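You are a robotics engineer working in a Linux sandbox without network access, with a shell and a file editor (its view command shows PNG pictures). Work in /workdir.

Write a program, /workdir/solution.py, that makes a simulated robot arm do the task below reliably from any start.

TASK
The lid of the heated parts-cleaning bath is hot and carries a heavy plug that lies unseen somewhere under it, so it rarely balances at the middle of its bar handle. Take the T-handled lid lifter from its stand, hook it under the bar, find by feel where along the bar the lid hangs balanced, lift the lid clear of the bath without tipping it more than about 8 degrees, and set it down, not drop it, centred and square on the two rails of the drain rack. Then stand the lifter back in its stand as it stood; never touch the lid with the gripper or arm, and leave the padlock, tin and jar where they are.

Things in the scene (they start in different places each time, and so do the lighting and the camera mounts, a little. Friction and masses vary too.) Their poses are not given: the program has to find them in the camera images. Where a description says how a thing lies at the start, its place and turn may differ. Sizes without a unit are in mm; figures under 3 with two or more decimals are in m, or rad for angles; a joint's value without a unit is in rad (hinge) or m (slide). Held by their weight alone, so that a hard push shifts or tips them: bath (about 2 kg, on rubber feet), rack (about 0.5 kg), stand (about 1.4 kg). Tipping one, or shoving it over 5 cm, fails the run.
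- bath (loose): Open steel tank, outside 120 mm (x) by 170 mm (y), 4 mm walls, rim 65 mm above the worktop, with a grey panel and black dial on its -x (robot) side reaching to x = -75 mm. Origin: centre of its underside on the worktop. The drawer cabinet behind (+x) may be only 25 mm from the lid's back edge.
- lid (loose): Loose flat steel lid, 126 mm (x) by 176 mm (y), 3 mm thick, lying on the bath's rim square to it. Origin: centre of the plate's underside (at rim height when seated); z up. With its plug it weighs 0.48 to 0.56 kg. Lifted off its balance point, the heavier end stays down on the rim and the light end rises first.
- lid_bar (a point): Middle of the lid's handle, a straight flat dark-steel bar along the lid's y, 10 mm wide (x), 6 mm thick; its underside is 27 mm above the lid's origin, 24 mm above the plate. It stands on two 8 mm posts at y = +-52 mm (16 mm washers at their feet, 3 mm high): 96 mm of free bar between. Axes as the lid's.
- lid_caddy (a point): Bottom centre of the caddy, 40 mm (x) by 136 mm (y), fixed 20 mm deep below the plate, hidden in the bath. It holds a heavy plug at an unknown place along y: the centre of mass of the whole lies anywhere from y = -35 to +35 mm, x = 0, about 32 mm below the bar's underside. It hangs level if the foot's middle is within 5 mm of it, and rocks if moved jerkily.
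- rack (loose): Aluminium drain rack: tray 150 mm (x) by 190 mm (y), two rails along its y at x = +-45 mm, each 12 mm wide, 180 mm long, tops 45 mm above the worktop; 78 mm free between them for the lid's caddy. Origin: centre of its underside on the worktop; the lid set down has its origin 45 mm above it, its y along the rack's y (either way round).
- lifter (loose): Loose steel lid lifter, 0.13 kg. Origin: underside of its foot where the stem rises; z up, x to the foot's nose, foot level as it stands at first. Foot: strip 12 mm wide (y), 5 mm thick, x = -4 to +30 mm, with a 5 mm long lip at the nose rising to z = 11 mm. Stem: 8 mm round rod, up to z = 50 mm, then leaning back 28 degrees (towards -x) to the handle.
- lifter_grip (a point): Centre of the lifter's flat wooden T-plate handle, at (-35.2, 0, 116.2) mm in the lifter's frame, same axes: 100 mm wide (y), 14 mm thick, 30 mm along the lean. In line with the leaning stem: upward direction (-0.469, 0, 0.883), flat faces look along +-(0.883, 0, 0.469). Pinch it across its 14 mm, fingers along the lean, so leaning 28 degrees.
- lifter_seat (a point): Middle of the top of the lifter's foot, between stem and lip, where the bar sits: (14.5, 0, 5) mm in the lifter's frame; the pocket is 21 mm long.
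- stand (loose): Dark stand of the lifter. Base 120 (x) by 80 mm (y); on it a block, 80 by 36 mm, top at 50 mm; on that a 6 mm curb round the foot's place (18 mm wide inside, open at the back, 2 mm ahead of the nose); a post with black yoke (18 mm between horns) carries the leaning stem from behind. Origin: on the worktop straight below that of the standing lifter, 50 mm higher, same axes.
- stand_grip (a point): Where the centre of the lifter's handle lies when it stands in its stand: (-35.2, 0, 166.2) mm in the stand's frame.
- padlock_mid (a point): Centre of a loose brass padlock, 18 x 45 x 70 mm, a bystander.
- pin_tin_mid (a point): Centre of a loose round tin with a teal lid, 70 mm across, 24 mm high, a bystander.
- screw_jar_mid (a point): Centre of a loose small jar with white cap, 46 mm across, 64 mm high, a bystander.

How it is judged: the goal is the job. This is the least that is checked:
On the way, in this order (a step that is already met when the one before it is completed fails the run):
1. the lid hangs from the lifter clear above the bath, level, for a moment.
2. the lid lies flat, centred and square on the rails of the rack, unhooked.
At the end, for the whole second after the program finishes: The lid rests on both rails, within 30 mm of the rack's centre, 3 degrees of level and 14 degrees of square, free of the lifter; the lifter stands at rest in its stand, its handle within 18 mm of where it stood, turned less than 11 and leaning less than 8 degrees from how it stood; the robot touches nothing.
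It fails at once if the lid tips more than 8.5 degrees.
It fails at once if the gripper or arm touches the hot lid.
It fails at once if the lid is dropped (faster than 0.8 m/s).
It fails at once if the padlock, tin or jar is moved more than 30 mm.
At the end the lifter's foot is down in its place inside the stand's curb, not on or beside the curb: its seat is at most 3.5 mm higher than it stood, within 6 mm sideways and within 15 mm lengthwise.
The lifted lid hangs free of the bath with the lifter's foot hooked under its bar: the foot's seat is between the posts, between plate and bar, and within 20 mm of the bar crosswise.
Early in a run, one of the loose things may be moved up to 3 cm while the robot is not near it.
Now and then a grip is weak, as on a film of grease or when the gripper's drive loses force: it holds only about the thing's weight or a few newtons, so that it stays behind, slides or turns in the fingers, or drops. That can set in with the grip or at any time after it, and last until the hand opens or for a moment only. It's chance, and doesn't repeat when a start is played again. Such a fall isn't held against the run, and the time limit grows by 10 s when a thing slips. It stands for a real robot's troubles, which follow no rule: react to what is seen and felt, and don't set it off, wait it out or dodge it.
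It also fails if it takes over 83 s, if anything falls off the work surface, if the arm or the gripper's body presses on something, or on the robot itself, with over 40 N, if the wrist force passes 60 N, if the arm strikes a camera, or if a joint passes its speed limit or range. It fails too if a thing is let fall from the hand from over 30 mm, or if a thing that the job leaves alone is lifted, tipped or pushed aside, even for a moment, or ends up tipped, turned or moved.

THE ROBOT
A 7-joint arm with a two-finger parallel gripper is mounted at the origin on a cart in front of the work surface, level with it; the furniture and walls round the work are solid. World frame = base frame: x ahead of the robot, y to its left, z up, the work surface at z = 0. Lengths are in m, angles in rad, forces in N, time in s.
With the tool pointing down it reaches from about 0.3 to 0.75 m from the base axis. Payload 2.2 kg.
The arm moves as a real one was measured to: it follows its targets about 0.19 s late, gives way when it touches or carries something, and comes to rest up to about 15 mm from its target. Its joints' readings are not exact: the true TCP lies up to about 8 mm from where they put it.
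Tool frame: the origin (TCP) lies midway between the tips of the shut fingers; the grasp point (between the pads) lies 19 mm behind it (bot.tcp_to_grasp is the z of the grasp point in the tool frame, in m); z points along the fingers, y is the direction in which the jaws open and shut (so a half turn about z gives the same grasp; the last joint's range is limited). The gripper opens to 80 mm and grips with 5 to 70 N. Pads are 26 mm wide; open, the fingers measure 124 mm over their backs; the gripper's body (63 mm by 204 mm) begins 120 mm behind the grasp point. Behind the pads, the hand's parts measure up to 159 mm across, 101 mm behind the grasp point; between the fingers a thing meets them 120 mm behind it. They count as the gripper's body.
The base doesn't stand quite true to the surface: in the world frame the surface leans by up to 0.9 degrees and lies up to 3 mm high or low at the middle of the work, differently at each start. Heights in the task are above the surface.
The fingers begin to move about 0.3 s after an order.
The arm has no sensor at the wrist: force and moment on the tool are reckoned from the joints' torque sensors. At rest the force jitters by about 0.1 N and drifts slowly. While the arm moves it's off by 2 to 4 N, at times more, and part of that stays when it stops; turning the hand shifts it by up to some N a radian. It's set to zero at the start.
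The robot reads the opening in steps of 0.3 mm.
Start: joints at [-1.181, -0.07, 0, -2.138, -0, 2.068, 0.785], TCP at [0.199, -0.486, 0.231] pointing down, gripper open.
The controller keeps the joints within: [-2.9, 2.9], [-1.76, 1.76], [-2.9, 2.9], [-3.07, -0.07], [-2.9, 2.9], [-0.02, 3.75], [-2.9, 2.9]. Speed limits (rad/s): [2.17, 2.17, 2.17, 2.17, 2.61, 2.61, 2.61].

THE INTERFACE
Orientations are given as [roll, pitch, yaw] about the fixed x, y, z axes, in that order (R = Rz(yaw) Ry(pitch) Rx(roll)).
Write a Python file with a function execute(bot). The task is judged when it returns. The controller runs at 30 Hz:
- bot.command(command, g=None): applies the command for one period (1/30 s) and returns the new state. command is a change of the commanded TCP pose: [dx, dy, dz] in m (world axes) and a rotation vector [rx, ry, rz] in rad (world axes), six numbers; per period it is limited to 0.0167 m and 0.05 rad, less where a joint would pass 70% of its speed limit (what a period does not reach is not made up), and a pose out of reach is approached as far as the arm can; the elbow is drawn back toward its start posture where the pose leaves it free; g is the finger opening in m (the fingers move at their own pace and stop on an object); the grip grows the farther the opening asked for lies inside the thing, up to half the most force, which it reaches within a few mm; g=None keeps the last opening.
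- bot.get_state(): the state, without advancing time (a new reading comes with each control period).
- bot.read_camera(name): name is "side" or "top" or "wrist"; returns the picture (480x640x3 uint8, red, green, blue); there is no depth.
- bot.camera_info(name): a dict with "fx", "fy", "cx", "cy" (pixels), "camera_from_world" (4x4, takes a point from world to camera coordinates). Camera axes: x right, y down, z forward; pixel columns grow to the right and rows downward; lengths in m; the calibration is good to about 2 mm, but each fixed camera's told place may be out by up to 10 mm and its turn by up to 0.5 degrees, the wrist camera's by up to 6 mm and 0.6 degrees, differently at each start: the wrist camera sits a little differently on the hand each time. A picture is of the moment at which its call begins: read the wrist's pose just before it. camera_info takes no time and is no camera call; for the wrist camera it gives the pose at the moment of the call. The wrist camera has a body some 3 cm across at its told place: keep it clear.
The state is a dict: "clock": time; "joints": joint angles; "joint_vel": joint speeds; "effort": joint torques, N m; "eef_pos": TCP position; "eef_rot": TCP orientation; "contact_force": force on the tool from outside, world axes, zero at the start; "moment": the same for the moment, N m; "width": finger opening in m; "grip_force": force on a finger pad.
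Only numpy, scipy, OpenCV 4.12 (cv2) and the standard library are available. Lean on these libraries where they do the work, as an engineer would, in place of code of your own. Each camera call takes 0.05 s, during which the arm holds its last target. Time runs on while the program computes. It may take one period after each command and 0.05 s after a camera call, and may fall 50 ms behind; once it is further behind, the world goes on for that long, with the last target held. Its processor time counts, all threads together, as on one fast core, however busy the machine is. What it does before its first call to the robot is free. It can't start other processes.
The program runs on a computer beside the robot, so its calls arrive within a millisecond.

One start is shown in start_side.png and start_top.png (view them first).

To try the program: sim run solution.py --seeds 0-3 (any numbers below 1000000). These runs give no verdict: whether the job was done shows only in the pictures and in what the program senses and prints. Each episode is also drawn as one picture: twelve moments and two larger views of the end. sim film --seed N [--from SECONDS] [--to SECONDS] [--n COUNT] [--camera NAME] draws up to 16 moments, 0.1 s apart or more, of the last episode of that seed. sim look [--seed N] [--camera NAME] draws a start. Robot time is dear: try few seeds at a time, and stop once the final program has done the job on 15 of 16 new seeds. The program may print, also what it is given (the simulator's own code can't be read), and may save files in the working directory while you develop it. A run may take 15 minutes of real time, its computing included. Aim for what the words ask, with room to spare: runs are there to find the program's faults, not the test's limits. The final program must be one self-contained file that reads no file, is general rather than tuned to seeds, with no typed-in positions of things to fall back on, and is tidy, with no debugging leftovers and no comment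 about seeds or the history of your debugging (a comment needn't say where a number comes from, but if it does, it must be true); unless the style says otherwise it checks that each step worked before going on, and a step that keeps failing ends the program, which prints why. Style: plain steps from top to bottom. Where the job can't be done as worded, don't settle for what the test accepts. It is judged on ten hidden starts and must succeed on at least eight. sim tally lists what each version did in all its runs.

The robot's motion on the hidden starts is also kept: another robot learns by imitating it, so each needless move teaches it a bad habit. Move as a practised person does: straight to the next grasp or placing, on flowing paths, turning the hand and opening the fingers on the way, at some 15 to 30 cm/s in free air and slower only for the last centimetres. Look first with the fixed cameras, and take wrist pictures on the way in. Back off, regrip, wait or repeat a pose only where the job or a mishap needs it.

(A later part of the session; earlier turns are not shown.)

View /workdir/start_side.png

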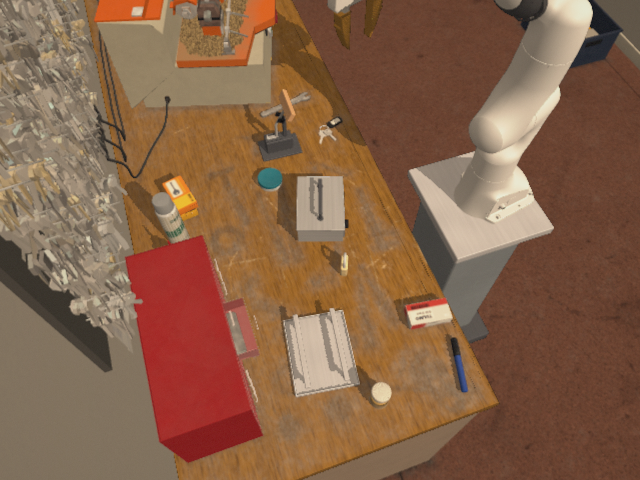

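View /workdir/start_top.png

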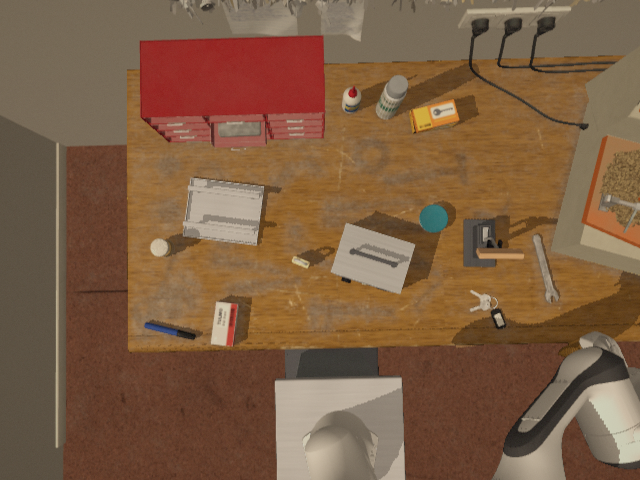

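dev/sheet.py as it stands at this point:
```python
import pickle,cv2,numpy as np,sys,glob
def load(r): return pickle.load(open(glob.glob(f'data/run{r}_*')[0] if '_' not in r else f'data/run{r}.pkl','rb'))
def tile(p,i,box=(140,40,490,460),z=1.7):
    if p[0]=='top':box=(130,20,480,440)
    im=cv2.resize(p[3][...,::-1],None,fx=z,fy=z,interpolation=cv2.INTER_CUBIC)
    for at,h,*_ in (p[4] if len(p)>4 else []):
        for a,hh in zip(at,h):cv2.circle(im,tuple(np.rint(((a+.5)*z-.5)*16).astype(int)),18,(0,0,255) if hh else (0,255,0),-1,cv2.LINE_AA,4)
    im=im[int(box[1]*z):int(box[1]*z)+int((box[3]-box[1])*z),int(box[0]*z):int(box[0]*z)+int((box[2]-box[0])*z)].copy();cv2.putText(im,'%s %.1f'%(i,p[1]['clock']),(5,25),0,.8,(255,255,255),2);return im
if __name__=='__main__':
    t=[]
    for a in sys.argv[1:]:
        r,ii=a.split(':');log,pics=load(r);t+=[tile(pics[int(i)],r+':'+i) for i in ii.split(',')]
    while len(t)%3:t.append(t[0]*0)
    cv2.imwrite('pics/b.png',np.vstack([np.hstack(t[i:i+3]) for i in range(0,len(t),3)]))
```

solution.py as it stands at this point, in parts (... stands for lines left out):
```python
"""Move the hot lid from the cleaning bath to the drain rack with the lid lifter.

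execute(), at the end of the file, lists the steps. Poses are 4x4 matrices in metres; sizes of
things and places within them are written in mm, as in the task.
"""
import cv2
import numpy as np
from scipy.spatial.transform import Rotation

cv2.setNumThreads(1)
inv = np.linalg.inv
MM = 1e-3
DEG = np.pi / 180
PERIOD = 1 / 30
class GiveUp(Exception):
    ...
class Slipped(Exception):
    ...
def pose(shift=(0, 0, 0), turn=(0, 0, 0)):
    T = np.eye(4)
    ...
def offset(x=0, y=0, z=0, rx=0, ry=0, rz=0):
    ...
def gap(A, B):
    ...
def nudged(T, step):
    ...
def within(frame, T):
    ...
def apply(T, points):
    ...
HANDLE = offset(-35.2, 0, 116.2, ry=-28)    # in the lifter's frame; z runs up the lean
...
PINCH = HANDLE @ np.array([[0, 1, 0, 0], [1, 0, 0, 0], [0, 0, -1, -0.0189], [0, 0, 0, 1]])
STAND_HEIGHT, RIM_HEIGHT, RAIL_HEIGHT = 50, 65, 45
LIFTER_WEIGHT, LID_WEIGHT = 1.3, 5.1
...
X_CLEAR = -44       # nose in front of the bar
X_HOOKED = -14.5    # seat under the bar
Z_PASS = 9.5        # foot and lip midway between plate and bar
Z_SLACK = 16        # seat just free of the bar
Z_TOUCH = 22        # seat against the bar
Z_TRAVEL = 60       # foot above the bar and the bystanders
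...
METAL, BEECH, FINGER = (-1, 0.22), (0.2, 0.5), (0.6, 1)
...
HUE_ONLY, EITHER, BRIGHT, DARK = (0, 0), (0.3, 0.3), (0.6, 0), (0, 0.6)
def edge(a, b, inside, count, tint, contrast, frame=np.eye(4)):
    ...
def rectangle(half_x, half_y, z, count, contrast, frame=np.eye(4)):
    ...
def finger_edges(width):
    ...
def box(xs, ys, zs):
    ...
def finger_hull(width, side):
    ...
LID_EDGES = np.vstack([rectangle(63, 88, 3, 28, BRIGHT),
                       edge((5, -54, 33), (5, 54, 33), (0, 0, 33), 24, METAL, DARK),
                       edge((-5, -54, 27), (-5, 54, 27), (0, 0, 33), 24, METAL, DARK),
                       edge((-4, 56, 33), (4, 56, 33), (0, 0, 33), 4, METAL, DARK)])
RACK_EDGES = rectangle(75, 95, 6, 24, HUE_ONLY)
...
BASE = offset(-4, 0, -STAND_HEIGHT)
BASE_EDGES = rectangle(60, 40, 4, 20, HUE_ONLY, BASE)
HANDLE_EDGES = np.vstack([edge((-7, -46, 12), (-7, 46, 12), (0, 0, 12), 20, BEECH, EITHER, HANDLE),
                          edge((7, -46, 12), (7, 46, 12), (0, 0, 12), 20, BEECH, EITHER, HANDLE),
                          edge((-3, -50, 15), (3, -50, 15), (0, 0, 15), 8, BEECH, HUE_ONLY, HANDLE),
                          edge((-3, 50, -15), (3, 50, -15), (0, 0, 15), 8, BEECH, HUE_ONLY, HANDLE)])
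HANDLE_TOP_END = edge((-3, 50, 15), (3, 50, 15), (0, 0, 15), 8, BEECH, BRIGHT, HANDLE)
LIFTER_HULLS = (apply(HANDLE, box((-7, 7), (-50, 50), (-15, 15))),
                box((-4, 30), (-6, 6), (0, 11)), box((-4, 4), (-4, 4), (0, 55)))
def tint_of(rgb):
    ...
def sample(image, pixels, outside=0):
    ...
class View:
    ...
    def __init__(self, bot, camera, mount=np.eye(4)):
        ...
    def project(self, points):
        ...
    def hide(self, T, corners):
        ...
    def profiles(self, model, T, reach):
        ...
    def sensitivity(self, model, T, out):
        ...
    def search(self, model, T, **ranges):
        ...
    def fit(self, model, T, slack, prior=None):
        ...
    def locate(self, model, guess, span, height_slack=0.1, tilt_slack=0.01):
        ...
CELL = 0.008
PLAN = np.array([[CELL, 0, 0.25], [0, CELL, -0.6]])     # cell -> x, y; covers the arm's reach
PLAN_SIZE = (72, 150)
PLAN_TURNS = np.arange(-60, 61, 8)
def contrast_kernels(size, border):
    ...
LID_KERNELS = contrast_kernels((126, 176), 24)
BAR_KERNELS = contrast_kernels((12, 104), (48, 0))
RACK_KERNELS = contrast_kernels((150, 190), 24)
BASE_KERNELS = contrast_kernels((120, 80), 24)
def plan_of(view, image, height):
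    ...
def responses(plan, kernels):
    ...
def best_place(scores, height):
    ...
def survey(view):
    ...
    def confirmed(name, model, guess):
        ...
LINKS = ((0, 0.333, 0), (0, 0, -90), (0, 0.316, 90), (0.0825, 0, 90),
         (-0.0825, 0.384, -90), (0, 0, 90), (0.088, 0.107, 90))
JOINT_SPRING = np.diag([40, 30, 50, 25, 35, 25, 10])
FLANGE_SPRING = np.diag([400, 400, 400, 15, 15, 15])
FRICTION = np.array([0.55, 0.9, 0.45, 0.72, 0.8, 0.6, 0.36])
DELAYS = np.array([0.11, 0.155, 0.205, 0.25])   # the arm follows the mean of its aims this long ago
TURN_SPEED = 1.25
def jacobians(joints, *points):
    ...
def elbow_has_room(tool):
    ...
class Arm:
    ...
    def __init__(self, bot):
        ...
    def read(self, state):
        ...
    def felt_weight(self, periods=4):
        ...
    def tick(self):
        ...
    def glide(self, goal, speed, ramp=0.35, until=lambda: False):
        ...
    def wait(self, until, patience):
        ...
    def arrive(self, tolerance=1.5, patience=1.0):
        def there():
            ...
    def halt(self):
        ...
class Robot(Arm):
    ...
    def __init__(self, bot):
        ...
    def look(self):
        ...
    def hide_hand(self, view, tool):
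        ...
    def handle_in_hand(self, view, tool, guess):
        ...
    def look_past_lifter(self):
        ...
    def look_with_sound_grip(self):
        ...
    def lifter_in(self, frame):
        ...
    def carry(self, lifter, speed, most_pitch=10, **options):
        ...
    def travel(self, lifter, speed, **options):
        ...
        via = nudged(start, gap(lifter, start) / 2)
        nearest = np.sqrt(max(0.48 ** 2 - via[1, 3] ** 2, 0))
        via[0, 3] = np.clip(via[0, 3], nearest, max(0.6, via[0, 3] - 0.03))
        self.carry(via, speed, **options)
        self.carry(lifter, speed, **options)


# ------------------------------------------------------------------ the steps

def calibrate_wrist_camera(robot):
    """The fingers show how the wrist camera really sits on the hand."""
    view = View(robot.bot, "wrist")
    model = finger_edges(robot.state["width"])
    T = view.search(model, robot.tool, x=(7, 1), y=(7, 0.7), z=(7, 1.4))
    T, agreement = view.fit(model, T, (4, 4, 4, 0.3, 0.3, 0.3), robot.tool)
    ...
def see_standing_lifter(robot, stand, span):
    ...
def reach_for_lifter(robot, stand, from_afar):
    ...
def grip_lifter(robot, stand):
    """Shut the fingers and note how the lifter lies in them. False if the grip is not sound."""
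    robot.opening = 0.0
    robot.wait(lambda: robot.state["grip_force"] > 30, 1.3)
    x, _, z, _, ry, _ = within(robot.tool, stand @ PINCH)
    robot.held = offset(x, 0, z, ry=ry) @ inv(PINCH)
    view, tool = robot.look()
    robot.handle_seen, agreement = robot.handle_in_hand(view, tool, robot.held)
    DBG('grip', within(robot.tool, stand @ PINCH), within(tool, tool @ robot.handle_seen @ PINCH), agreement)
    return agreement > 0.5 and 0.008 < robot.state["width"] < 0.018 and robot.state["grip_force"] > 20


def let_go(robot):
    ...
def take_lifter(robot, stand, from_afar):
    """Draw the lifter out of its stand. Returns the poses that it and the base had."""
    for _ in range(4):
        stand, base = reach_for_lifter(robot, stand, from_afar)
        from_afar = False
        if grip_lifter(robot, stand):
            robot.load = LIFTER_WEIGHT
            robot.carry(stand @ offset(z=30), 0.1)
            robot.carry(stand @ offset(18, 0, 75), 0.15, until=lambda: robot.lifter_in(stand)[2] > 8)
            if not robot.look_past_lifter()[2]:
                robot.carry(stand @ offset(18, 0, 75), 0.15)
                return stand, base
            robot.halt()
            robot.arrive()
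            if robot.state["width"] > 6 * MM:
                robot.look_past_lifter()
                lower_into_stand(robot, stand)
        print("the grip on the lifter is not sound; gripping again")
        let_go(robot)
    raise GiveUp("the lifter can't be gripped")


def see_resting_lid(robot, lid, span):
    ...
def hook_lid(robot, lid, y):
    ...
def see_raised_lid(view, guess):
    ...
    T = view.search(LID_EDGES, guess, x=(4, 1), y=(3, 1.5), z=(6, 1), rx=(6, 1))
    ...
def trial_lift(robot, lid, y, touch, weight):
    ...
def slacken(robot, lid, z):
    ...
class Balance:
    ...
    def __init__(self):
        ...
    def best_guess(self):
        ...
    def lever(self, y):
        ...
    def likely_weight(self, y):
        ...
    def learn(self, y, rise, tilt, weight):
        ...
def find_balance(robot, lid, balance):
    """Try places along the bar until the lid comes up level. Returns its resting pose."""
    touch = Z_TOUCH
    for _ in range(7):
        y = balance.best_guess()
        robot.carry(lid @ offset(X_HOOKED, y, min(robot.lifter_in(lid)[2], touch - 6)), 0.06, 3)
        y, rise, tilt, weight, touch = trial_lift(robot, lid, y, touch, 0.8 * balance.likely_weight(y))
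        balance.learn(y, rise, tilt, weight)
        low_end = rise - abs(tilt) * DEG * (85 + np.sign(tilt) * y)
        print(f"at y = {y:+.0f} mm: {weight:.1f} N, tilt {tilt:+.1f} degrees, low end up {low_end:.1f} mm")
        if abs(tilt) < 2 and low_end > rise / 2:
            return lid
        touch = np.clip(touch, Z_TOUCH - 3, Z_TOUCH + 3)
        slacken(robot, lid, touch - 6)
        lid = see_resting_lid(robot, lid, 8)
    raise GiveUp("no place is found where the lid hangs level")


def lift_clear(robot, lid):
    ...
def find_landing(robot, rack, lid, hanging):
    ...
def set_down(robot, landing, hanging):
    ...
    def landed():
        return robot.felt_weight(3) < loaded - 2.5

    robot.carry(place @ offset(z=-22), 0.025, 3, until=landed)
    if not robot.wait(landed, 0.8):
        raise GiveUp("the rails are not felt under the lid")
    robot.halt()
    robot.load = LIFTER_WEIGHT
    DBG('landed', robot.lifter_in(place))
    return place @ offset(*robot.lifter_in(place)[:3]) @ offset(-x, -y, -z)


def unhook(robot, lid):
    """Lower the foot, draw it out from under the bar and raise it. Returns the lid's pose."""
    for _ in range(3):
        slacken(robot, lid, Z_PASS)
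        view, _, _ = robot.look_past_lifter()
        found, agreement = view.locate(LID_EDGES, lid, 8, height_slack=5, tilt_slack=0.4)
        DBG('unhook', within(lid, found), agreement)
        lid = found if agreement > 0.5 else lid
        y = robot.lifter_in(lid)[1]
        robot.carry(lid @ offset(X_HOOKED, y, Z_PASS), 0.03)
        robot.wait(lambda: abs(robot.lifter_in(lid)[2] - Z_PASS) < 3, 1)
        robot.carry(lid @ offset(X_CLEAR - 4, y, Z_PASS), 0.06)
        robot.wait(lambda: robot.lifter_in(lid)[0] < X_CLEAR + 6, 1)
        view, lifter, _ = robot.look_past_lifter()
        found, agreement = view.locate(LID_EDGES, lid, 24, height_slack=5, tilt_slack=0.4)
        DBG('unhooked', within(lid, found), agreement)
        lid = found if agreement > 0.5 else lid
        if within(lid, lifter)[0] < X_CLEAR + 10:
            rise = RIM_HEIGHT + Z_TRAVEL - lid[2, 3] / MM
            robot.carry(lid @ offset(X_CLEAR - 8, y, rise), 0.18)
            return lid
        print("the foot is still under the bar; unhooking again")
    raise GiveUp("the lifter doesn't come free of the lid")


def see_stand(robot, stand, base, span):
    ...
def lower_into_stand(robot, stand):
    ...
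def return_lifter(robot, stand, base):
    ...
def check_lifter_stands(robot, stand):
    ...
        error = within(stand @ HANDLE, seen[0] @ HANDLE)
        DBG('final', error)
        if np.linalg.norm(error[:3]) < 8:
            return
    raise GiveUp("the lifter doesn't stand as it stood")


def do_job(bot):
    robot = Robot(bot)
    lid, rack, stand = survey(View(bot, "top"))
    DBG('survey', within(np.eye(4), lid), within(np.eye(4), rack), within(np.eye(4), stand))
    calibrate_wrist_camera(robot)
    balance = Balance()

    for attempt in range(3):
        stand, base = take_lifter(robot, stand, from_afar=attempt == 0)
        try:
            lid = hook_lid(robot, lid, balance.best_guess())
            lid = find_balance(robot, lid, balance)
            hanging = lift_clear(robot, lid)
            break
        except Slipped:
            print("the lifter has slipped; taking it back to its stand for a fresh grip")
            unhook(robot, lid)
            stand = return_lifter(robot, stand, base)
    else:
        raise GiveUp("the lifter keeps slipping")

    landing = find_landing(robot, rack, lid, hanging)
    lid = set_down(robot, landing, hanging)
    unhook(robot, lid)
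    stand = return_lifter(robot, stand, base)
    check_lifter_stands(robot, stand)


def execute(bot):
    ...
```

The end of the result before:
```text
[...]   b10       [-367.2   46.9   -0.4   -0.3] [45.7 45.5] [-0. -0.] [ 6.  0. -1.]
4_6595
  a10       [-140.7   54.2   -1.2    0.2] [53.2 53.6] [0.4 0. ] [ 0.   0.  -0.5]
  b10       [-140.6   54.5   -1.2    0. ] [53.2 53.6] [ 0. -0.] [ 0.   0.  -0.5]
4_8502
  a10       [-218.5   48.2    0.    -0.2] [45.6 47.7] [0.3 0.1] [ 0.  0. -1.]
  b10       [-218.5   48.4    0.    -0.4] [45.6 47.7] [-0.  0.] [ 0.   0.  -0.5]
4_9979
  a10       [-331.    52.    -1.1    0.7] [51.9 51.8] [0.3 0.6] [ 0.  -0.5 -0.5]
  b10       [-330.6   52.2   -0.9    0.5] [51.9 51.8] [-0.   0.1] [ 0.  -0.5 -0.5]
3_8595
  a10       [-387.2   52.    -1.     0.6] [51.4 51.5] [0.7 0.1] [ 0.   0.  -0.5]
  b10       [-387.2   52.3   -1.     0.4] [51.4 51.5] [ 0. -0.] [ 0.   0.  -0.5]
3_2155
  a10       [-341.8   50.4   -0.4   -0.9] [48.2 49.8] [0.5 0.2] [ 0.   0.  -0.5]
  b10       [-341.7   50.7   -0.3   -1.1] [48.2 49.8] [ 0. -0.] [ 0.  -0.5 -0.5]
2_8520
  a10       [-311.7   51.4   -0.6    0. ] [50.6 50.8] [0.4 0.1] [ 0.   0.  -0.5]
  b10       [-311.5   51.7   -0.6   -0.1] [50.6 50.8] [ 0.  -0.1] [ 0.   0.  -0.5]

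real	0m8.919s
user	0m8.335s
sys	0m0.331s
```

```bash
cd /workdir && export OPENBLAS_NUM_THREADS=1; cat > dev/o11.py <<'E'
from sheet import *
np.set_printoptions(precision=1,suppress=True,linewidth=250)
for r in '6_4759 5_4759 6_8108 6_2909 6_1070 5_1911 5_5475 5_5109 4_5893 4_6595 4_8502 4_9979 3_8595 3_2155 2_8520'.split():
    log,pics=load(r);k=[i for i,p in enumerate(pics) if p[0]=='top'][1];t=pics[k+1][1]['clock']
    L=[l[1] for l in log if t-1.3<l[1]['clock']<t+1.0];F=np.array([-s['contact_force'][2] for s in L]);F=np.convolve(F,np.ones(3)/3,'valid');z=np.array([s['eef_pos'][2] for s in L])[2:]*1e3
    j=sum(s['clock']<=t for s in L)-3
    print(r,'F',F[j-33:j+1:3],'|',F[j+3::4]);print('       z',z[j-33:j+1:3]-z[j])
E
python3 dev/o11.py
```

```text
6_4759 F [5.9 5.8 5.4 4.7 5.6 6.1 6.5 6.2 5.7 5.5 4.7 3.5] | [ 1.  -0.3 -0.1  0.2  0.5 -0.2  0.5]
       z [55.6 49.5 42.5 34.8 26.9 19.8 13.8  9.2  6.   3.1  0.3  0. ]
5_4759 F [5.5 5.6 6.  5.1 5.3 4.3 4.1 3.9 3.2 3.7 3.1 1.6] | [ 0.6  0.3 -0.6 -1.2 -0.7 -1.2 -0.1]
       z [55.6 48.8 41.6 34.1 26.1 19.1 13.1  8.3  5.   2.3  0.4  0. ]
6_8108 F [4.5 5.2 5.3 5.1 5.1 5.2 5.  4.8 4.7 4.8 3.5 2.5] | [ 0.7 -0.3  0.9  0.3  0.5  0.5  1.3]
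       z [55.7 48.3 39.6 30.8 23.4 17.2 11.8  7.7  4.6  2.1  0.2  0. ]
6_2909 F [6.5 5.6 5.6 5.1 5.  5.7 5.4 4.9 4.9 5.1 5.  2.5] | [ 1.6 -0.5 -0.9 -1.4 -0.7 -1.2 -0.9]
       z [52.4 43.9 36.  29.3 23.1 17.6 13.   9.8  7.3  4.7  1.7  0. ]
6_1070 F [4.9 4.6 4.5 5.1 5.7 4.9 4.5 5.5 5.8 5.6 4.1 2.2] | [ 0.9  0.4 -0.2  0.1 -0.4  0.1 -0.1]
       z [56.6 49.7 41.4 32.2 24.3 18.7 13.7  8.9  5.6  3.2  0.6  0. ]
5_1911 F [6.6 6.5 6.  6.9 7.2 6.7 6.9 7.1 7.3 7.9 7.3 4.3] | [2.9 1.4 1.5 1.  1.1 0.9 2.3]
       z [59.7 56.4 50.9 44.1 36.8 29.1 21.5 14.6  8.8  4.2  0.9  0. ]
5_5475 F [4.9 5.9 5.2 4.9 4.4 3.9 4.5 4.5 4.1 3.6 2.8 1.6] | [-0.3 -0.9 -0.5  0.2 -0.1  0.1  0.6]
       z [55.1 48.2 40.7 33.2 25.6 18.4 12.6  8.2  4.8  2.1  0.5  0. ]
5_5109 F [7.1 6.4 6.  7.1 8.1 8.1 7.9 8.8 9.2 8.7 6.8 5.4] | [3.7 2.1 2.4 2.7 2.6 2.4 2.6]
       z [52.3 44.7 36.4 28.7 22.  16.3 11.4  7.5  4.5  2.   0.4  0. ]
4_5893 F [5.6 6.7 6.7 6.  6.3 6.4 6.1 5.8 5.7 4.8 5.  3.5] | [1.8 0.3 0.8 0.6 0.7 0.8 0.7]
       z [47.5 39.4 32.  25.5 19.9 15.6 12.3  9.7  7.   4.   1.1  0. ]
4_6595 F [4.5 3.8 3.4 3.3 4.8 4.7 5.2 6.1 5.4 4.3 4.5 2.3] | [ 1.  -0.5 -0.5 -0.6 -0.3 -0.5 -0.2]
       z [57.5 51.9 44.4 36.1 28.3 21.3 15.2 10.1  6.3  3.4  0.8  0. ]
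4_8502 F [6.4 5.3 5.9 6.  5.7 5.1 4.7 5.5 5.  4.8 5.2 2.7] | [ 1.3 -0.3 -0.5  0.5  1.2  0.8  1.3]
       z [60.4 58.4 55.1 50.4 44.5 37.  27.6 18.8 11.8  6.3  2.   0. ]
4_9979 F [5.3 5.2 5.6 5.3 6.  6.5 6.7 6.5 6.4 5.8 4.  2.7] | [ 1.   0.8  0.1 -0.3 -0.5 -0.5 -0. ]
       z [42.9 35.3 28.6 22.1 16.3 11.9  8.8  6.4  3.7  0.7  0.3  0. ]
3_8595 F [6.1 5.3 6.  6.2 5.7 6.  5.2 5.7 6.3 6.1 4.3 3. ] | [1.2 0.6 1.5 1.5 1.5 1.4]
       z [55.3 48.5 40.7 31.7 23.5 17.3 12.6  8.   4.1  1.4  0.5  0. ]
3_2155 F [7.5 6.4 6.8 6.7 6.6 7.8 7.6 7.3 7.6 7.2 6.8 4.4] | [2.7 1.7 2.8 3.  3.3 3.5]
       z [55.2 48.3 40.8 33.2 25.8 19.1 13.6  9.4  6.3  3.7  1.1  0. ]
2_8520 F [7.7 8.3 8.2 8.2 8.  7.9 7.9 6.3 5.2 3.5 2.1 2. ] | [2.3 2.  2.1 3.1 3.4 3.6]
       z [32.5 26.2 21.1 17.1 14.  11.4  8.6  7.5  7.1  6.5  3.8  0. ]
```

```bash
cd /workdir && sim film --seed 11 --from 15.4 --to 19.0 --n 12 --camera wrist
```

```text
picture: /workdir/pics/part_1_11.png
```

View /workdir/pics/part_1_11.png

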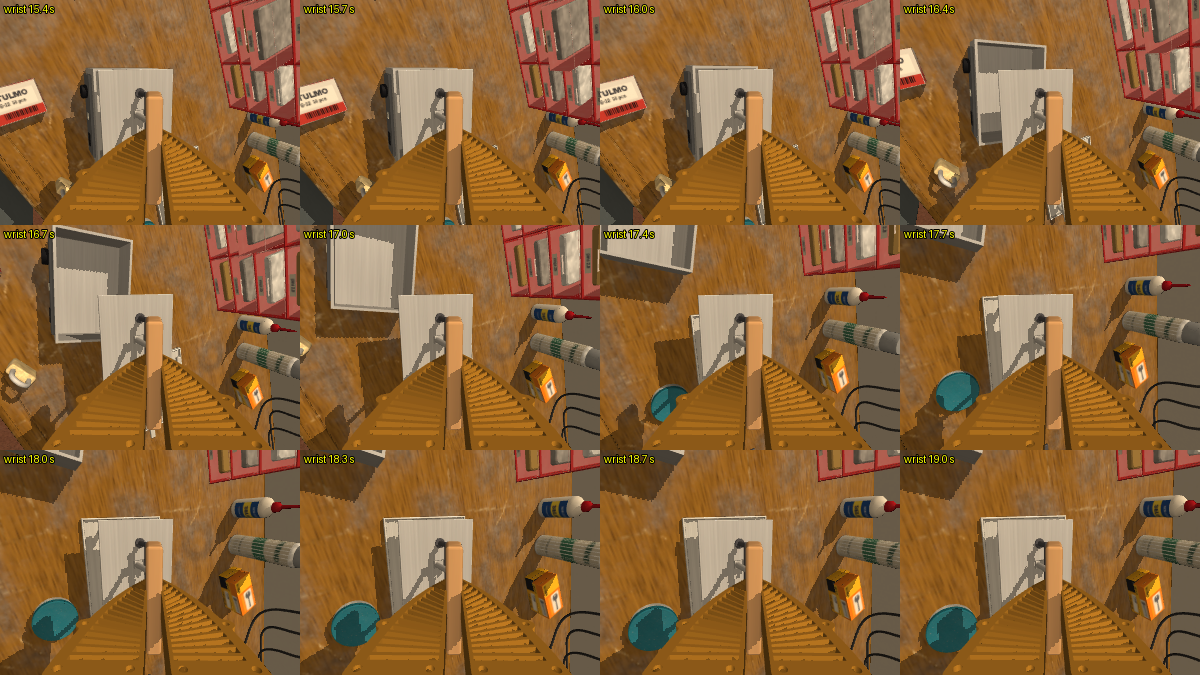

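```bash
cd /workdir && export OPENBLAS_NUM_THREADS=1; python3 - <<'E'
exec(open('dev/ed.py').read())
rep("        self.hooked = False\n","        self.hooked_under = None    # the resting pose of the lid while the foot is under its bar\n")
rep("        robot.hooked = True\n","        robot.hooked_under = lid\n")
rep("            robot.hooked = False\n","            robot.hooked_under = None\n")
rep('''    if robot.hooked:
        unhook(robot, lid)
    else:
''','''    if robot.hooked_under is not None:
        unhook(robot, robot.hooked_under)
    else:
        x, y = robot.lifter_in(lid)[:2]
''')
rep('''    robot.halt()
    x, y = robot.lifter_in(lid)[:2]
    if robot.hooked_under''','''    robot.halt()
    if robot.hooked_under''')
rep('''        slacken(robot, lid, touch - 6)
        lid = see_resting_lid''','''        slacken(robot, lid, touch - 6)
        lid = robot.hooked_under = see_resting_lid''')
rep("loaded - 2.5","loaded - 3")
rep("def do_job(bot):\n    robot = Robot(bot)\n","def do_job(bot):\n    # Look: the top camera finds the things, and the wrist camera its own place on the hand.\n    robot = Robot(bot)\n")
rep("    robot.glide(stand.home @ PINCH @ offset(z=-110), 0.25)\n","    # Take the lifter, hook it under the bar, find the balance and lift the lid clear.\n    robot.glide(stand.home @ PINCH @ offset(z=-110), 0.25)\n")
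rep("    landing = find_landing(robot, rack","    # Set the lid on the rack.\n    landing = find_landing(robot, rack")
rep("    unhook(robot, lid)\n    seated = return","    unhook(robot, lid)\n\n    # Put the lifter back.\n    seated = return")
rep('''execute(), at the end of the file, lists the steps. Poses are 4x4 matrices in metres; sizes of
things and places within them are written in mm, as in the task.''','''do_job(), at the end of the file, lists the steps. Poses are 4x4 matrices in metres; sizes of
things and places within them are written in mm, as in the task.''')
rep('''    """Shut the fingers and note''','''    """Shut the fingers and note''')
save()
E
cat > dev/build.sh <<'E'
#!/bin/bash
cd /workdir; grep -v '^ *DBG(' dev/work.py > solution.py; python3 -m py_compile solution.py; grep -c DBG solution.py; awk 'length>120' solution.py
E
chmod +x dev/build.sh; dev/build.sh; python3 -m pyflakes solution.py 2>&1 | head; python3 - <<'E'
import ast,re
s=open('/workdir/solution.py').read();t=ast.parse(s)
names={n.id for n in ast.walk(t) if isinstance(n,ast.Name)}|{n.name for n in ast.walk(t) if isinstance(n,(ast.FunctionDef,ast.ClassDef))}|{n.attr for n in ast.walk(t) if isinstance(n,ast.Attribute) and isinstance(n.ctx,ast.Store)}
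print([n for n in names if len(re.findall(r'\b'+n+r'\b',s))<2])
E
sed -n '/^def calibrate_wrist/,$p' solution.py
```

```text
0
        lifter, agreement = view.fit(HANDLE_EDGES, view.search(HANDLE_EDGES, both, x=(10, 1), y=(8, 1), rz=(4, 2)), level)
['execute', 'property', 'super']
def calibrate_wrist_camera(robot):
    """The fingers show how the wrist camera really sits on the hand."""
    view = View(robot.bot, "wrist")
    model = finger_edges(robot.state["width"])
    T = view.search(model, robot.tool, x=(7, 1), y=(7, 0.7), z=(7, 1.4))
    T, agreement = view.fit(model, T, (4, 4, 4, 0.3, 0.3, 0.3), robot.tool)
    if agreement < 0.5:
        raise GiveUp("the fingers are not to be made out in the wrist picture")
    robot.mount = view.from_world @ T @ inv(robot.tool) @ inv(view.from_world)


class Stand:
    """The stand: the pose of its base, and how the lifter first stood on that."""

    def __init__(self, base):
        self.base = base
        self.seat = None

    @property
    def home(self):
        return self.base if self.seat is None else self.base @ self.seat


def see_standing_lifter(robot, stand, guess, span, slack):
    """The pose of the lifter in its stand, with a second look if the first fails. Handle and base
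    are fitted as one body, for height and lean (within slack, in mm), and then each by itself."""
    for span in (span, 45):
        view, _ = robot.look()
        model = np.vstack([HANDLE_EDGES, BASE_EDGES[BASE_EDGES[:, 0] < 50 * MM]])   # the handle hides the front edge
        both = guess
        if span:
            both = view.search(model, both, x=(span, 2), y=(span, 3), rz=(3, 3))
            both = view.search(model, both, x=(6, 1), y=(6, 1.5), z=(slack, 2))
        both = view.search(model, both, x=(3, 1), y=(3, 1), z=(min(slack, 6), 1), rx=(min(slack, 6) / 4, 0.5))
        both, _ = view.fit(model, both, (3, 3, slack, slack / 15, slack / 15, 3))
        level = (3, 3, 0.1, 0.01, 0.01, 3)
        lifter, agreement = view.fit(HANDLE_EDGES, view.search(HANDLE_EDGES, both, x=(10, 1), y=(8, 1), rz=(4, 2)), level)
        view.hide(lifter, LIFTER_HULLS[0])
        base, base_agreement = view.fit(BASE_EDGES, both, level)
        if agreement > 0.5 and base_agreement > 0.4:
            stand.base = base
            return lifter
        robot.arrive()
    raise GiveUp("the lifter is not to be seen in its stand")


def reach_for_lifter(robot, stand):
    """Bring the open fingers round the handle, looking on the way in. Returns the lifter's pose."""
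    first = stand.seat is None
    lifter = see_standing_lifter(robot, stand, stand.home, 45 if first else 0, slack=14 if first else 0.3)
    robot.opening = 0.045
    robot.glide(lifter @ PINCH @ offset(z=-25), 0.12)
    lifter = see_standing_lifter(robot, stand, lifter, 0, slack=5 if first else 0.3)
    robot.glide(lifter @ PINCH, 0.06)
    robot.arrive(2)
    lifter = see_standing_lifter(robot, stand, lifter, 0, slack=0.3)
    robot.glide(lifter @ PINCH, 0.03)
    if first:
        stand.seat = inv(stand.base) @ lifter
    return lifter


def grip_lifter(robot, lifter):
    """Shut the fingers and note how the lifter lies in them. False if the grip is not sound."""
    robot.opening = 0.0
    robot.wait(lambda: robot.state["grip_force"] > 30, 1.3)
    x, _, z, _, ry, _ = within(robot.tool, lifter @ PINCH)
    robot.held = offset(x, 0, z, ry=ry) @ inv(PINCH)
    robot.slips = 0
    return robot.state["width"] < 0.018 and robot.grip_is_firm()


def let_go(robot):
    """Open the fingers and draw them back along the handle."""
    robot.opening = 0.045
    robot.load = 0
    robot.held = None
    if not robot.wait(lambda: robot.state["width"] > 0.024, 1.5):
        raise GiveUp("the fingers don't open")
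    robot.glide(robot.aim @ offset(z=-60), 0.15)


def draw_out(robot, lifter):
    """Raise the lifter from its stand, forward of the yoke. False if it doesn't come along."""
    robot.load = LIFTER_WEIGHT
    for goal, speed, look_at in ((offset(z=25), 0.07, 7), (OVER_STAND, 0.15, 35)):
        robot.carry(lifter @ goal, speed,
                    until=lambda: robot.lifter_in(lifter)[2] > look_at or not robot.grip_is_firm())
        if not robot.grip_is_firm() or robot.look_past_lifter()[2]:
            return False
    robot.carry(lifter @ OVER_STAND, 0.15)
    return True


def take_lifter(robot, stand):
    for _ in range(4):
        lifter = reach_for_lifter(robot, stand)
        if grip_lifter(robot, lifter):
            if draw_out(robot, lifter):
                return
            robot.halt()
            robot.arrive(patience=0.25)
            robot.stay()
            if robot.has_lifter():
                robot.look_past_lifter()
                lower_into_stand(robot, stand)
        print("the grip on the lifter is not sound; gripping again")
        let_go(robot)
    raise GiveUp("the lifter can't be gripped")


def see_resting_lid(robot, lid, span, height_slack):
    """Find the lid where it rests, with a second look if the first fails."""
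    for span in (span, 45):
        view, _ = robot.look_with_sound_grip()
        found, agreement = view.locate(LID_EDGES, lid, span, height_slack, tilt_slack=0.4)
        if agreement > 0.5:
            return found
        robot.arrive()
    raise GiveUp("the lid is not to be made out in the wrist picture")


def hook_lid(robot, lid, y):
    """Slide the foot under the bar at y. Returns the lid's pose."""
    robot.travel(lid @ offset(X_CLEAR - 10, y, Z_TRAVEL), 0.28)
    lid = see_resting_lid(robot, lid, 45, height_slack=14)
    robot.carry(lid @ offset(X_CLEAR - 6, y, 35), 0.1)
    for _ in range(3):
        lid = see_resting_lid(robot, lid, 8, height_slack=1.5)
        robot.carry(lid @ offset(X_CLEAR, y, Z_PASS), 0.07)
        robot.wait(lambda: robot.lifter_in(lid)[2] < Z_PASS + 4, 1)
        lid = see_resting_lid(robot, lid, 8, height_slack=0.5)
        robot.carry(lid @ offset(X_CLEAR + 2, y, Z_PASS), 0.05)
        robot.carry(lid @ offset(X_HOOKED, y, Z_PASS), 0.05)
        robot.hooked_under = lid
        robot.arrive(3)
        lid = see_resting_lid(robot, lid, 8, height_slack=0.5)
        x, _, z = robot.lifter_in(lid)[:3]
        if abs(x - X_HOOKED) < 5 and abs(z - Z_PASS) < 6:
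            return lid
        print("the foot has not gone under the bar; hooking again")
        robot.carry(lid @ offset(X_CLEAR, y, Z_PASS), 0.05)
    raise GiveUp("the foot doesn't go under the bar")


def see_raised_lid(view, guess, height_slack):
    """The pose of the lid on the hook, tipped along its bar or not, or None."""
    T = view.search(LID_EDGES, guess, x=(4.5, 1.5), y=(3, 1.5), z=(height_slack, 1.5), rx=(6, 1.5))
    T, agreement = view.fit(LID_EDGES, T, (2, 2, height_slack, 4, 0.7, 1.5), guess)
    return T if agreement > 0.45 else None


def rim_span(y, side):
    """From the edge of the foot, when that is at y, to the rim on one side (+1 or -1), in mm."""
    return 79 - side * y


def trial_lift(robot, lid, y, touch, weight):
    """Raise the bar at y, a few mm at a time, until the lid tilts or must be hanging free; touch is
    the foot's height at which it meets the bar. Returns the foot's true y, the bar's rise, the
    lid's tilt, the weight felt and touch as found."""
    enough = 2 * LEVEL * DEG * rim_span(-abs(y), 1) + RISE_BIAS     # an end on the rim would show plainly
    step = min(5.5 * DEG * rim_span(abs(y), 1), 5.7)
    rise, top = 0, touch + step
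    place = lid @ offset(X_HOOKED + X_FLEX, y, 0)
    robot.carry(lid @ offset(X_HOOKED, y, touch - 4), 0.03, 3)
    robot.carry(place @ offset(z=top), 0.015, 3, until=lambda: within(lid, robot.aim @ robot.held)[2] > touch - 0.5)
    unloaded = np.median(robot.forces[-8:])
    robot.load = LIFTER_WEIGHT + weight
    for _ in range(5):
        robot.carry(place @ offset(z=top), 0.015, 3)
        robot.wait(lambda: robot.lifter_in(lid)[2] > top - 1.2, 1.5)
        view, lifter = robot.look_with_sound_grip()
        raised = see_raised_lid(view, lid @ offset(z=rise + step - 1), height_slack=5)
        if raised is None:
            continue
        foot_y = within(raised, lifter)[1]
        tilt = within(lid, raised)[3]
        rise = within(lid, raised @ offset(y=foot_y - 6 * np.sign(tilt)))[2]
        if rise > enough or (rise > 2.5 and abs(tilt) > LEVEL):
            return foot_y, rise - RISE_BIAS, tilt, robot.felt_weight() - unloaded, within(lid, lifter)[2] - rise
        room = min((6 + side * tilt) * DEG * rim_span(y, side) for side in (-1, 1))
        step = min(enough + 1.2 - rise, room, 5)
        top += step
    if raised is None:
        raise GiveUp("the raised lid is not to be made out")
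    raise Slipped


def slacken(robot, lid, z):
    """Lower the foot from under the bar to height z, leaving the lid at rest."""
    goal = lid @ offset(X_HOOKED + X_FLEX, robot.lifter_in(lid)[1], z)
    robot.carry(goal, 0.03, 5, until=lambda: within(lid, robot.aim @ robot.held)[2] < Z_TOUCH + 1)
    robot.load = LIFTER_WEIGHT
    robot.carry(goal, 0.03, 5)
    robot.wait(lambda: robot.lifter_in(lid)[2] < z + 3, 1.5)


class Balance:
    """What is known of where along the bar the lid's centre of mass lies."""

    def __init__(self):
        self.places = np.arange(-36, 36.1, 0.5)
        self.odds = np.ones_like(self.places)

    def best_guess(self):
        return self.places[np.searchsorted(np.cumsum(self.odds), self.odds.sum() / 2)]

    def lever(self, y):
        """For each place: the heavy side (+1 or -1), the overhang past the foot's edge, the
        distance from that edge to the rim on that side, and the weight that the foot then bears."""
        side = np.where(self.places > y, 1, -1)
        overhang = np.maximum(np.abs(self.places - y) - 6, 0)
        span = rim_span(y, side)
        return side, overhang, span, LID_WEIGHT * (1 - overhang / span)

    def likely_weight(self, y):
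        return np.average(self.lever(y)[3], weights=self.odds)

    def learn(self, y, rise, tilt, weight):
        """The tilt tells on which side the centre of mass lies, the weight felt roughly how far."""
        side, overhang, span, borne = self.lever(y)
        # Hanging free, the lid leans a little even while its centre of mass is over the foot.
        free = 0.35 * np.minimum(np.abs(self.places - y), 6) + np.arctan(overhang / 32) / DEG
        expected = -side * np.minimum(free, rise / span / DEG)
        self.odds *= (np.exp(-0.5 * ((tilt - expected) / 0.7) ** 2) + 0.002) / (1 + ((weight - borne) / 1.6) ** 2)


def lift_clear(robot, lid):
    """Raise the balanced lid out of the bath. Returns its pose in the lifter's frame, and its tilt."""
    x, y = robot.lifter_in(lid)[:2]
    robot.carry(lid @ offset(x, y, Z_TOUCH + CLEAR_LIFT), 0.08, 3, ramp=0.5)
    robot.arrive(3)
    for _ in range(2):
        view, lifter = robot.look_with_sound_grip()
        hanging = see_raised_lid(view, lifter @ offset(-X_HOOKED - X_FLEX, -y, -Z_TOUCH), height_slack=0.4)
        if hanging is not None:
            return inv(lifter) @ hanging, within(lid, hanging)[3]
    raise GiveUp("the lid is not seen hanging from the lifter")


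def balance_and_lift(robot, lid, balance):
    """Try places along the bar until the lid comes up level, and lift it clear there. Returns the
    pose in which it rested, and its pose in the lifter's frame."""
    touch = Z_TOUCH - 0.5
    for _ in range(7):
        y = balance.best_guess()
        robot.carry(lid @ offset(X_HOOKED, y, min(robot.lifter_in(lid)[2], touch - 6)), 0.06, 3)
        y, rise, tilt, weight, met = trial_lift(robot, lid, y, touch, 0.8 * balance.likely_weight(y))
        print(f"at y = {y:+.0f} mm: {weight:.1f} N, raised {rise:.1f} mm, tilt {tilt:+.1f} degrees")
        balance.learn(y, rise, tilt, weight)
        if abs(tilt) <= LEVEL:
            hanging, tilt = lift_clear(robot, lid)
            if abs(tilt) < 2 * LEVEL:
                return lid, hanging
            balance.learn(y, CLEAR_LIFT, tilt, LID_WEIGHT)
        touch = (touch + met) / 2
        slacken(robot, lid, touch - 6)
        lid = robot.hooked_under = see_resting_lid(robot, lid, 8, height_slack=0.5)
    raise GiveUp("no place is found where the lid hangs level")


def find_landing(robot, rack, lid, hanging, stand):
    """Where to set the lid down. The top camera sees the rack as it stands now and the lid on the
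    hook, whose pose the wrist camera has given; that cancels the top camera's own error."""
    view = View(robot.bot, "top")
    hanging = robot.tool @ robot.held @ hanging
    hanging_top, agreement = view.locate(LID_EDGES, hanging, 27)
    error = gap(hanging, hanging_top) * (agreement > 0.3)
    rack, rack_agreement = view.locate(RACK_EDGES, rack, 39)
    if rack_agreement < 0.35:
        raise GiveUp("the rack is no longer to be seen")
    way = gap(nudged(rack, error), lid)
    way[2:5] = 0
    landing = nudged(lid, way)
    bench = np.interp(landing[1, 3], (stand.base[1, 3], lid[1, 3]),
                      (stand.base[2, 3] - STAND_HEIGHT * MM, lid[2, 3] - RIM_HEIGHT * MM))
    landing[2, 3] = bench + RAIL_HEIGHT * MM
    return landing


def set_down(robot, landing, hanging):
    """Carry the lid over the rack and lower it until the rails take its weight. Returns its pose."""
    x, y, z = within(hanging, np.eye(4))[:3]
    place = landing @ offset(x, y, z)
    robot.travel(place @ offset(z=RIM_HEIGHT + CLEAR_LIFT - RAIL_HEIGHT), 0.2, most_pitch=2, ramp=0.9)
    robot.carry(place @ offset(z=14), 0.08, 3, ramp=0.7)
    robot.carry(place @ offset(z=-22), 0.025, 3, ramp=0.5, until=lambda: robot.lifter_in(place)[2] < 16)
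    loaded = robot.felt_weight(6)

    def landed():
        return robot.felt_weight(3) < loaded - 3 or robot.error[2] < -5 * MM

    robot.carry(place @ offset(z=-22), 0.025, 3, until=landed)
    if not robot.wait(landed, 0.8):
        raise GiveUp("the rails are not felt under the lid")
    robot.halt()
    robot.load = LIFTER_WEIGHT
    _, lifter, _ = robot.look_past_lifter()
    return landing @ offset(*within(place, lifter)[:3])


def unhook(robot, lid):
    """Lower the foot, draw it out from under the bar, see that the lid stays, and rise."""
    for z in (Z_PASS, Z_PASS - 4, Z_PASS + 4):
        slacken(robot, lid, z)
        y = robot.lifter_in(lid)[1]
        robot.carry(lid @ offset(X_CLEAR - 4, y, z), 0.06)
        robot.wait(lambda: robot.lifter_in(lid)[0] < X_CLEAR + 6, 1)
        view, lifter, _ = robot.look_past_lifter()
        found, agreement = view.fit(LID_EDGES, view.search(LID_EDGES, lid, x=(36, 1)), (5, 1, 0.5, 0.2, 0.2, 1))
        if agreement > 0.35:
            lid = found
        if within(lid, lifter)[0] < X_CLEAR + 13:
            robot.hooked_under = None
            robot.carry(lid @ offset(X_CLEAR - 8, y, RIM_HEIGHT + Z_TRAVEL - lid[2, 3] / MM), 0.18)
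            return
        print("the foot is still under the bar; unhooking again")
    raise GiveUp("the lifter doesn't come free of the lid")


def back_away(robot, lid):
    """After a slip, get clear of the lid, whether the foot is under its bar or not."""
    robot.halt()
    if robot.hooked_under is not None:
        unhook(robot, robot.hooked_under)
    else:
        x, y = robot.lifter_in(lid)[:2]
        robot.carry(lid @ offset(min(x, X_CLEAR - 8), y, Z_TRAVEL), 0.15)


def see_empty_stand(robot, stand, span):
    view, _, _ = robot.look_past_lifter()
    base, agreement = view.locate(BASE_EDGES, stand.base, span)
    if agreement > 0.5:
        stand.base = base


def lower_into_stand(robot, stand):
    """Lower the foot inside the curb; if it lands on the curb, try a little to one side."""
    def height():
        return robot.lifter_in(stand.home)[2]

    for x, y in ((-0.5, 0), (-2, 3), (-2, -3)):
        if height() < 4.5:
            break
        robot.carry(stand.home @ offset(x - 0.5, y, 11), 0.06)
        robot.wait(lambda: 8 < height() < 18, 1)
        see_empty_stand(robot, stand, 8)
        robot.carry(stand.home @ offset(x - 0.5, y, 9), 0.03)
        robot.wait(lambda: abs(robot.lifter_in(stand.home)[1] - y) < 1.2, 1)
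        integral, hanging = robot.integral.copy(), robot.felt_weight()
        robot.carry(stand.home @ offset(x, y, -1), 0.025)
        robot.wait(lambda: height() < 1.8 or robot.felt_weight(2) < hanging - 5, 1)
        robot.stay()
        robot.integral = integral
    return height() < 4.5


def return_lifter(robot, stand):
    """Stand the lifter back in its stand and let go. False if the foot didn't go right down."""
    robot.travel(stand.home @ OVER_STAND, 0.28)
    robot.carry(stand.home @ offset(14, 0, 45), 0.12)
    see_empty_stand(robot, stand, 39)
    robot.carry(stand.home @ offset(3, 0, 22), 0.09)
    seated = lower_into_stand(robot, stand)
    let_go(robot)
    return seated


def check_lifter_stands(robot, stand, seated):
    """See that the handle is where it first was; if not, seat the lifter afresh."""
    for reseatings_left in (2, 1, 0):
        robot.arrive(2)
        lifter = see_standing_lifter(robot, stand, stand.home, 0, slack=0.3)
        error = within(stand.home @ HANDLE, lifter @ HANDLE)
        if seated and np.abs(error[:2]).max() < 6:
            return
        if reseatings_left:
            print("the lifter doesn't stand as it stood; seating it afresh")
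            take_lifter(robot, stand)
            seated = return_lifter(robot, stand)
    raise GiveUp("the lifter doesn't stand as it stood")


def do_job(bot):
    # Look: the top camera finds the things, and the wrist camera its own place on the hand.
    robot = Robot(bot)
    lid, rack, base = survey(View(bot, "top"))
    calibrate_wrist_camera(robot)
    stand, balance = Stand(base), Balance()

    # Take the lifter, hook it under the bar, find the balance and lift the lid clear.
    robot.glide(stand.home @ PINCH @ offset(z=-110), 0.25)
    robot.glide(stand.home @ PINCH @ offset(z=-75), 0.15)
    for _ in range(3):
        take_lifter(robot, stand)
        try:
            lid = hook_lid(robot, lid, balance.best_guess())
            lid, hanging = balance_and_lift(robot, lid, balance)
            break
        except Slipped:
            print("the lifter has slipped; taking it back to its stand for a fresh grip")
            back_away(robot, lid)
            return_lifter(robot, stand)
    else:
        raise GiveUp("the lifter keeps slipping")

    # Set the lid on the rack.
    landing = find_landing(robot, rack, lid, hanging, stand)
    lid = set_down(robot, landing, hanging)
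    unhook(robot, lid)

    # Put the lifter back.
    seated = return_lifter(robot, stand)
    check_lifter_stands(robot, stand, seated)


def execute(bot):
    try:
        do_job(bot)
        print("done: the lid is on the rack and the lifter in its stand")
    except GiveUp as reason:
        print("stopped:", reason)
```

```bash
cd /workdir && export OPENBLAS_NUM_THREADS=1; python3 - <<'E'
exec(open('dev/ed.py').read())
rep('''        lifter, agreement = view.fit(HANDLE_EDGES, view.search(HANDLE_EDGES, both, x=(10, 1), y=(8, 1), rz=(4, 2)), level)
''','''        lifter = view.search(HANDLE_EDGES, both, x=(10, 1), y=(8, 1), rz=(4, 2))
        lifter, agreement = view.fit(HANDLE_EDGES, lifter, level)
''')
rep('''    for x, y in ((-0.5, 0), (-2, 3), (-2, -3)):
        if height() < 4.5:''','''    def seated():
        return height() < 4.5       # on the curb it stands 6 mm high or more

    for x, y in ((-0.5, 0), (-2, 3), (-2, -3)):
        if seated():''')
rep("    return height() < 4.5\n\n\ndef return","    return seated()\n\n\ndef return")
rep('''# ------------------------------------------------------------------ the steps
''','''# ------------------------------------------------------------------ the steps, in order
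''')
save()
E
dev/build.sh; sim run solution.py --seeds 200-203
```

```text
0
seed 200: ran (28.51 s, 0.19 s of it while the program computed)
  peaks (forces smoothed over 0.04 s; joint_speed as a share of its limit): {'wrist_N': 7.04, 'joint_speed': 0.4}
  printed:
    at y = +2 mm: 4.4 N, raised 3.2 mm, tilt -3.5 degrees
    at y = +21 mm: 5.2 N, raised 9.0 mm, tilt +2.2 degrees
    at y = +16 mm: 5.1 N, raised 7.3 mm, tilt +0.6 degrees
    done: the lid is on the rack and the lifter in its stand
seed 201: ran (25.38 s, 0.53 s of it while the program computed)
  peaks (forces smoothed over 0.04 s; joint_speed as a share of its limit): {'wrist_N': 6.92, 'joint_speed': 0.35}
  printed:
    at y = +1 mm: 5.4 N, raised 7.3 mm, tilt -0.8 degrees
    done: the lid is on the rack and the lifter in its stand
seed 202: ran (30.85 s, 0.75 s of it while the program computed)
  peaks (forces smoothed over 0.04 s; joint_speed as a share of its limit): {'wrist_N': 7.31, 'joint_speed': 0.51}
  printed:
    at y = -0 mm: 3.4 N, raised 3.8 mm, tilt +3.2 degrees
    at y = -24 mm: 6.3 N, raised 3.2 mm, tilt -2.1 degrees
    at y = -15 mm: 6.2 N, raised 8.3 mm, tilt -0.1 degrees
    done: the lid is on the rack and the lifter in its stand
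seed 203: ran (24.18 s, 0.78 s of it while the program computed)
  peaks (forces smoothed over 0.04 s; joint_speed as a share of its limit): {'wrist_N': 7.11, 'joint_speed': 0.44}
  printed:
    at y = +1 mm: 4.6 N, raised 6.6 mm, tilt -0.7 degrees
    done: the lid is on the rack and the lifter in its stand
seed 200 drawn, picture: /workdir/pics/film_37_200.png
seed 201 drawn, picture: /workdir/pics/film_37_201.png
seed 202 drawn, picture: /workdir/pics/film_37_202.png
seed 203 drawn, picture: /workdir/pics/film_37_203.png
4 run
```

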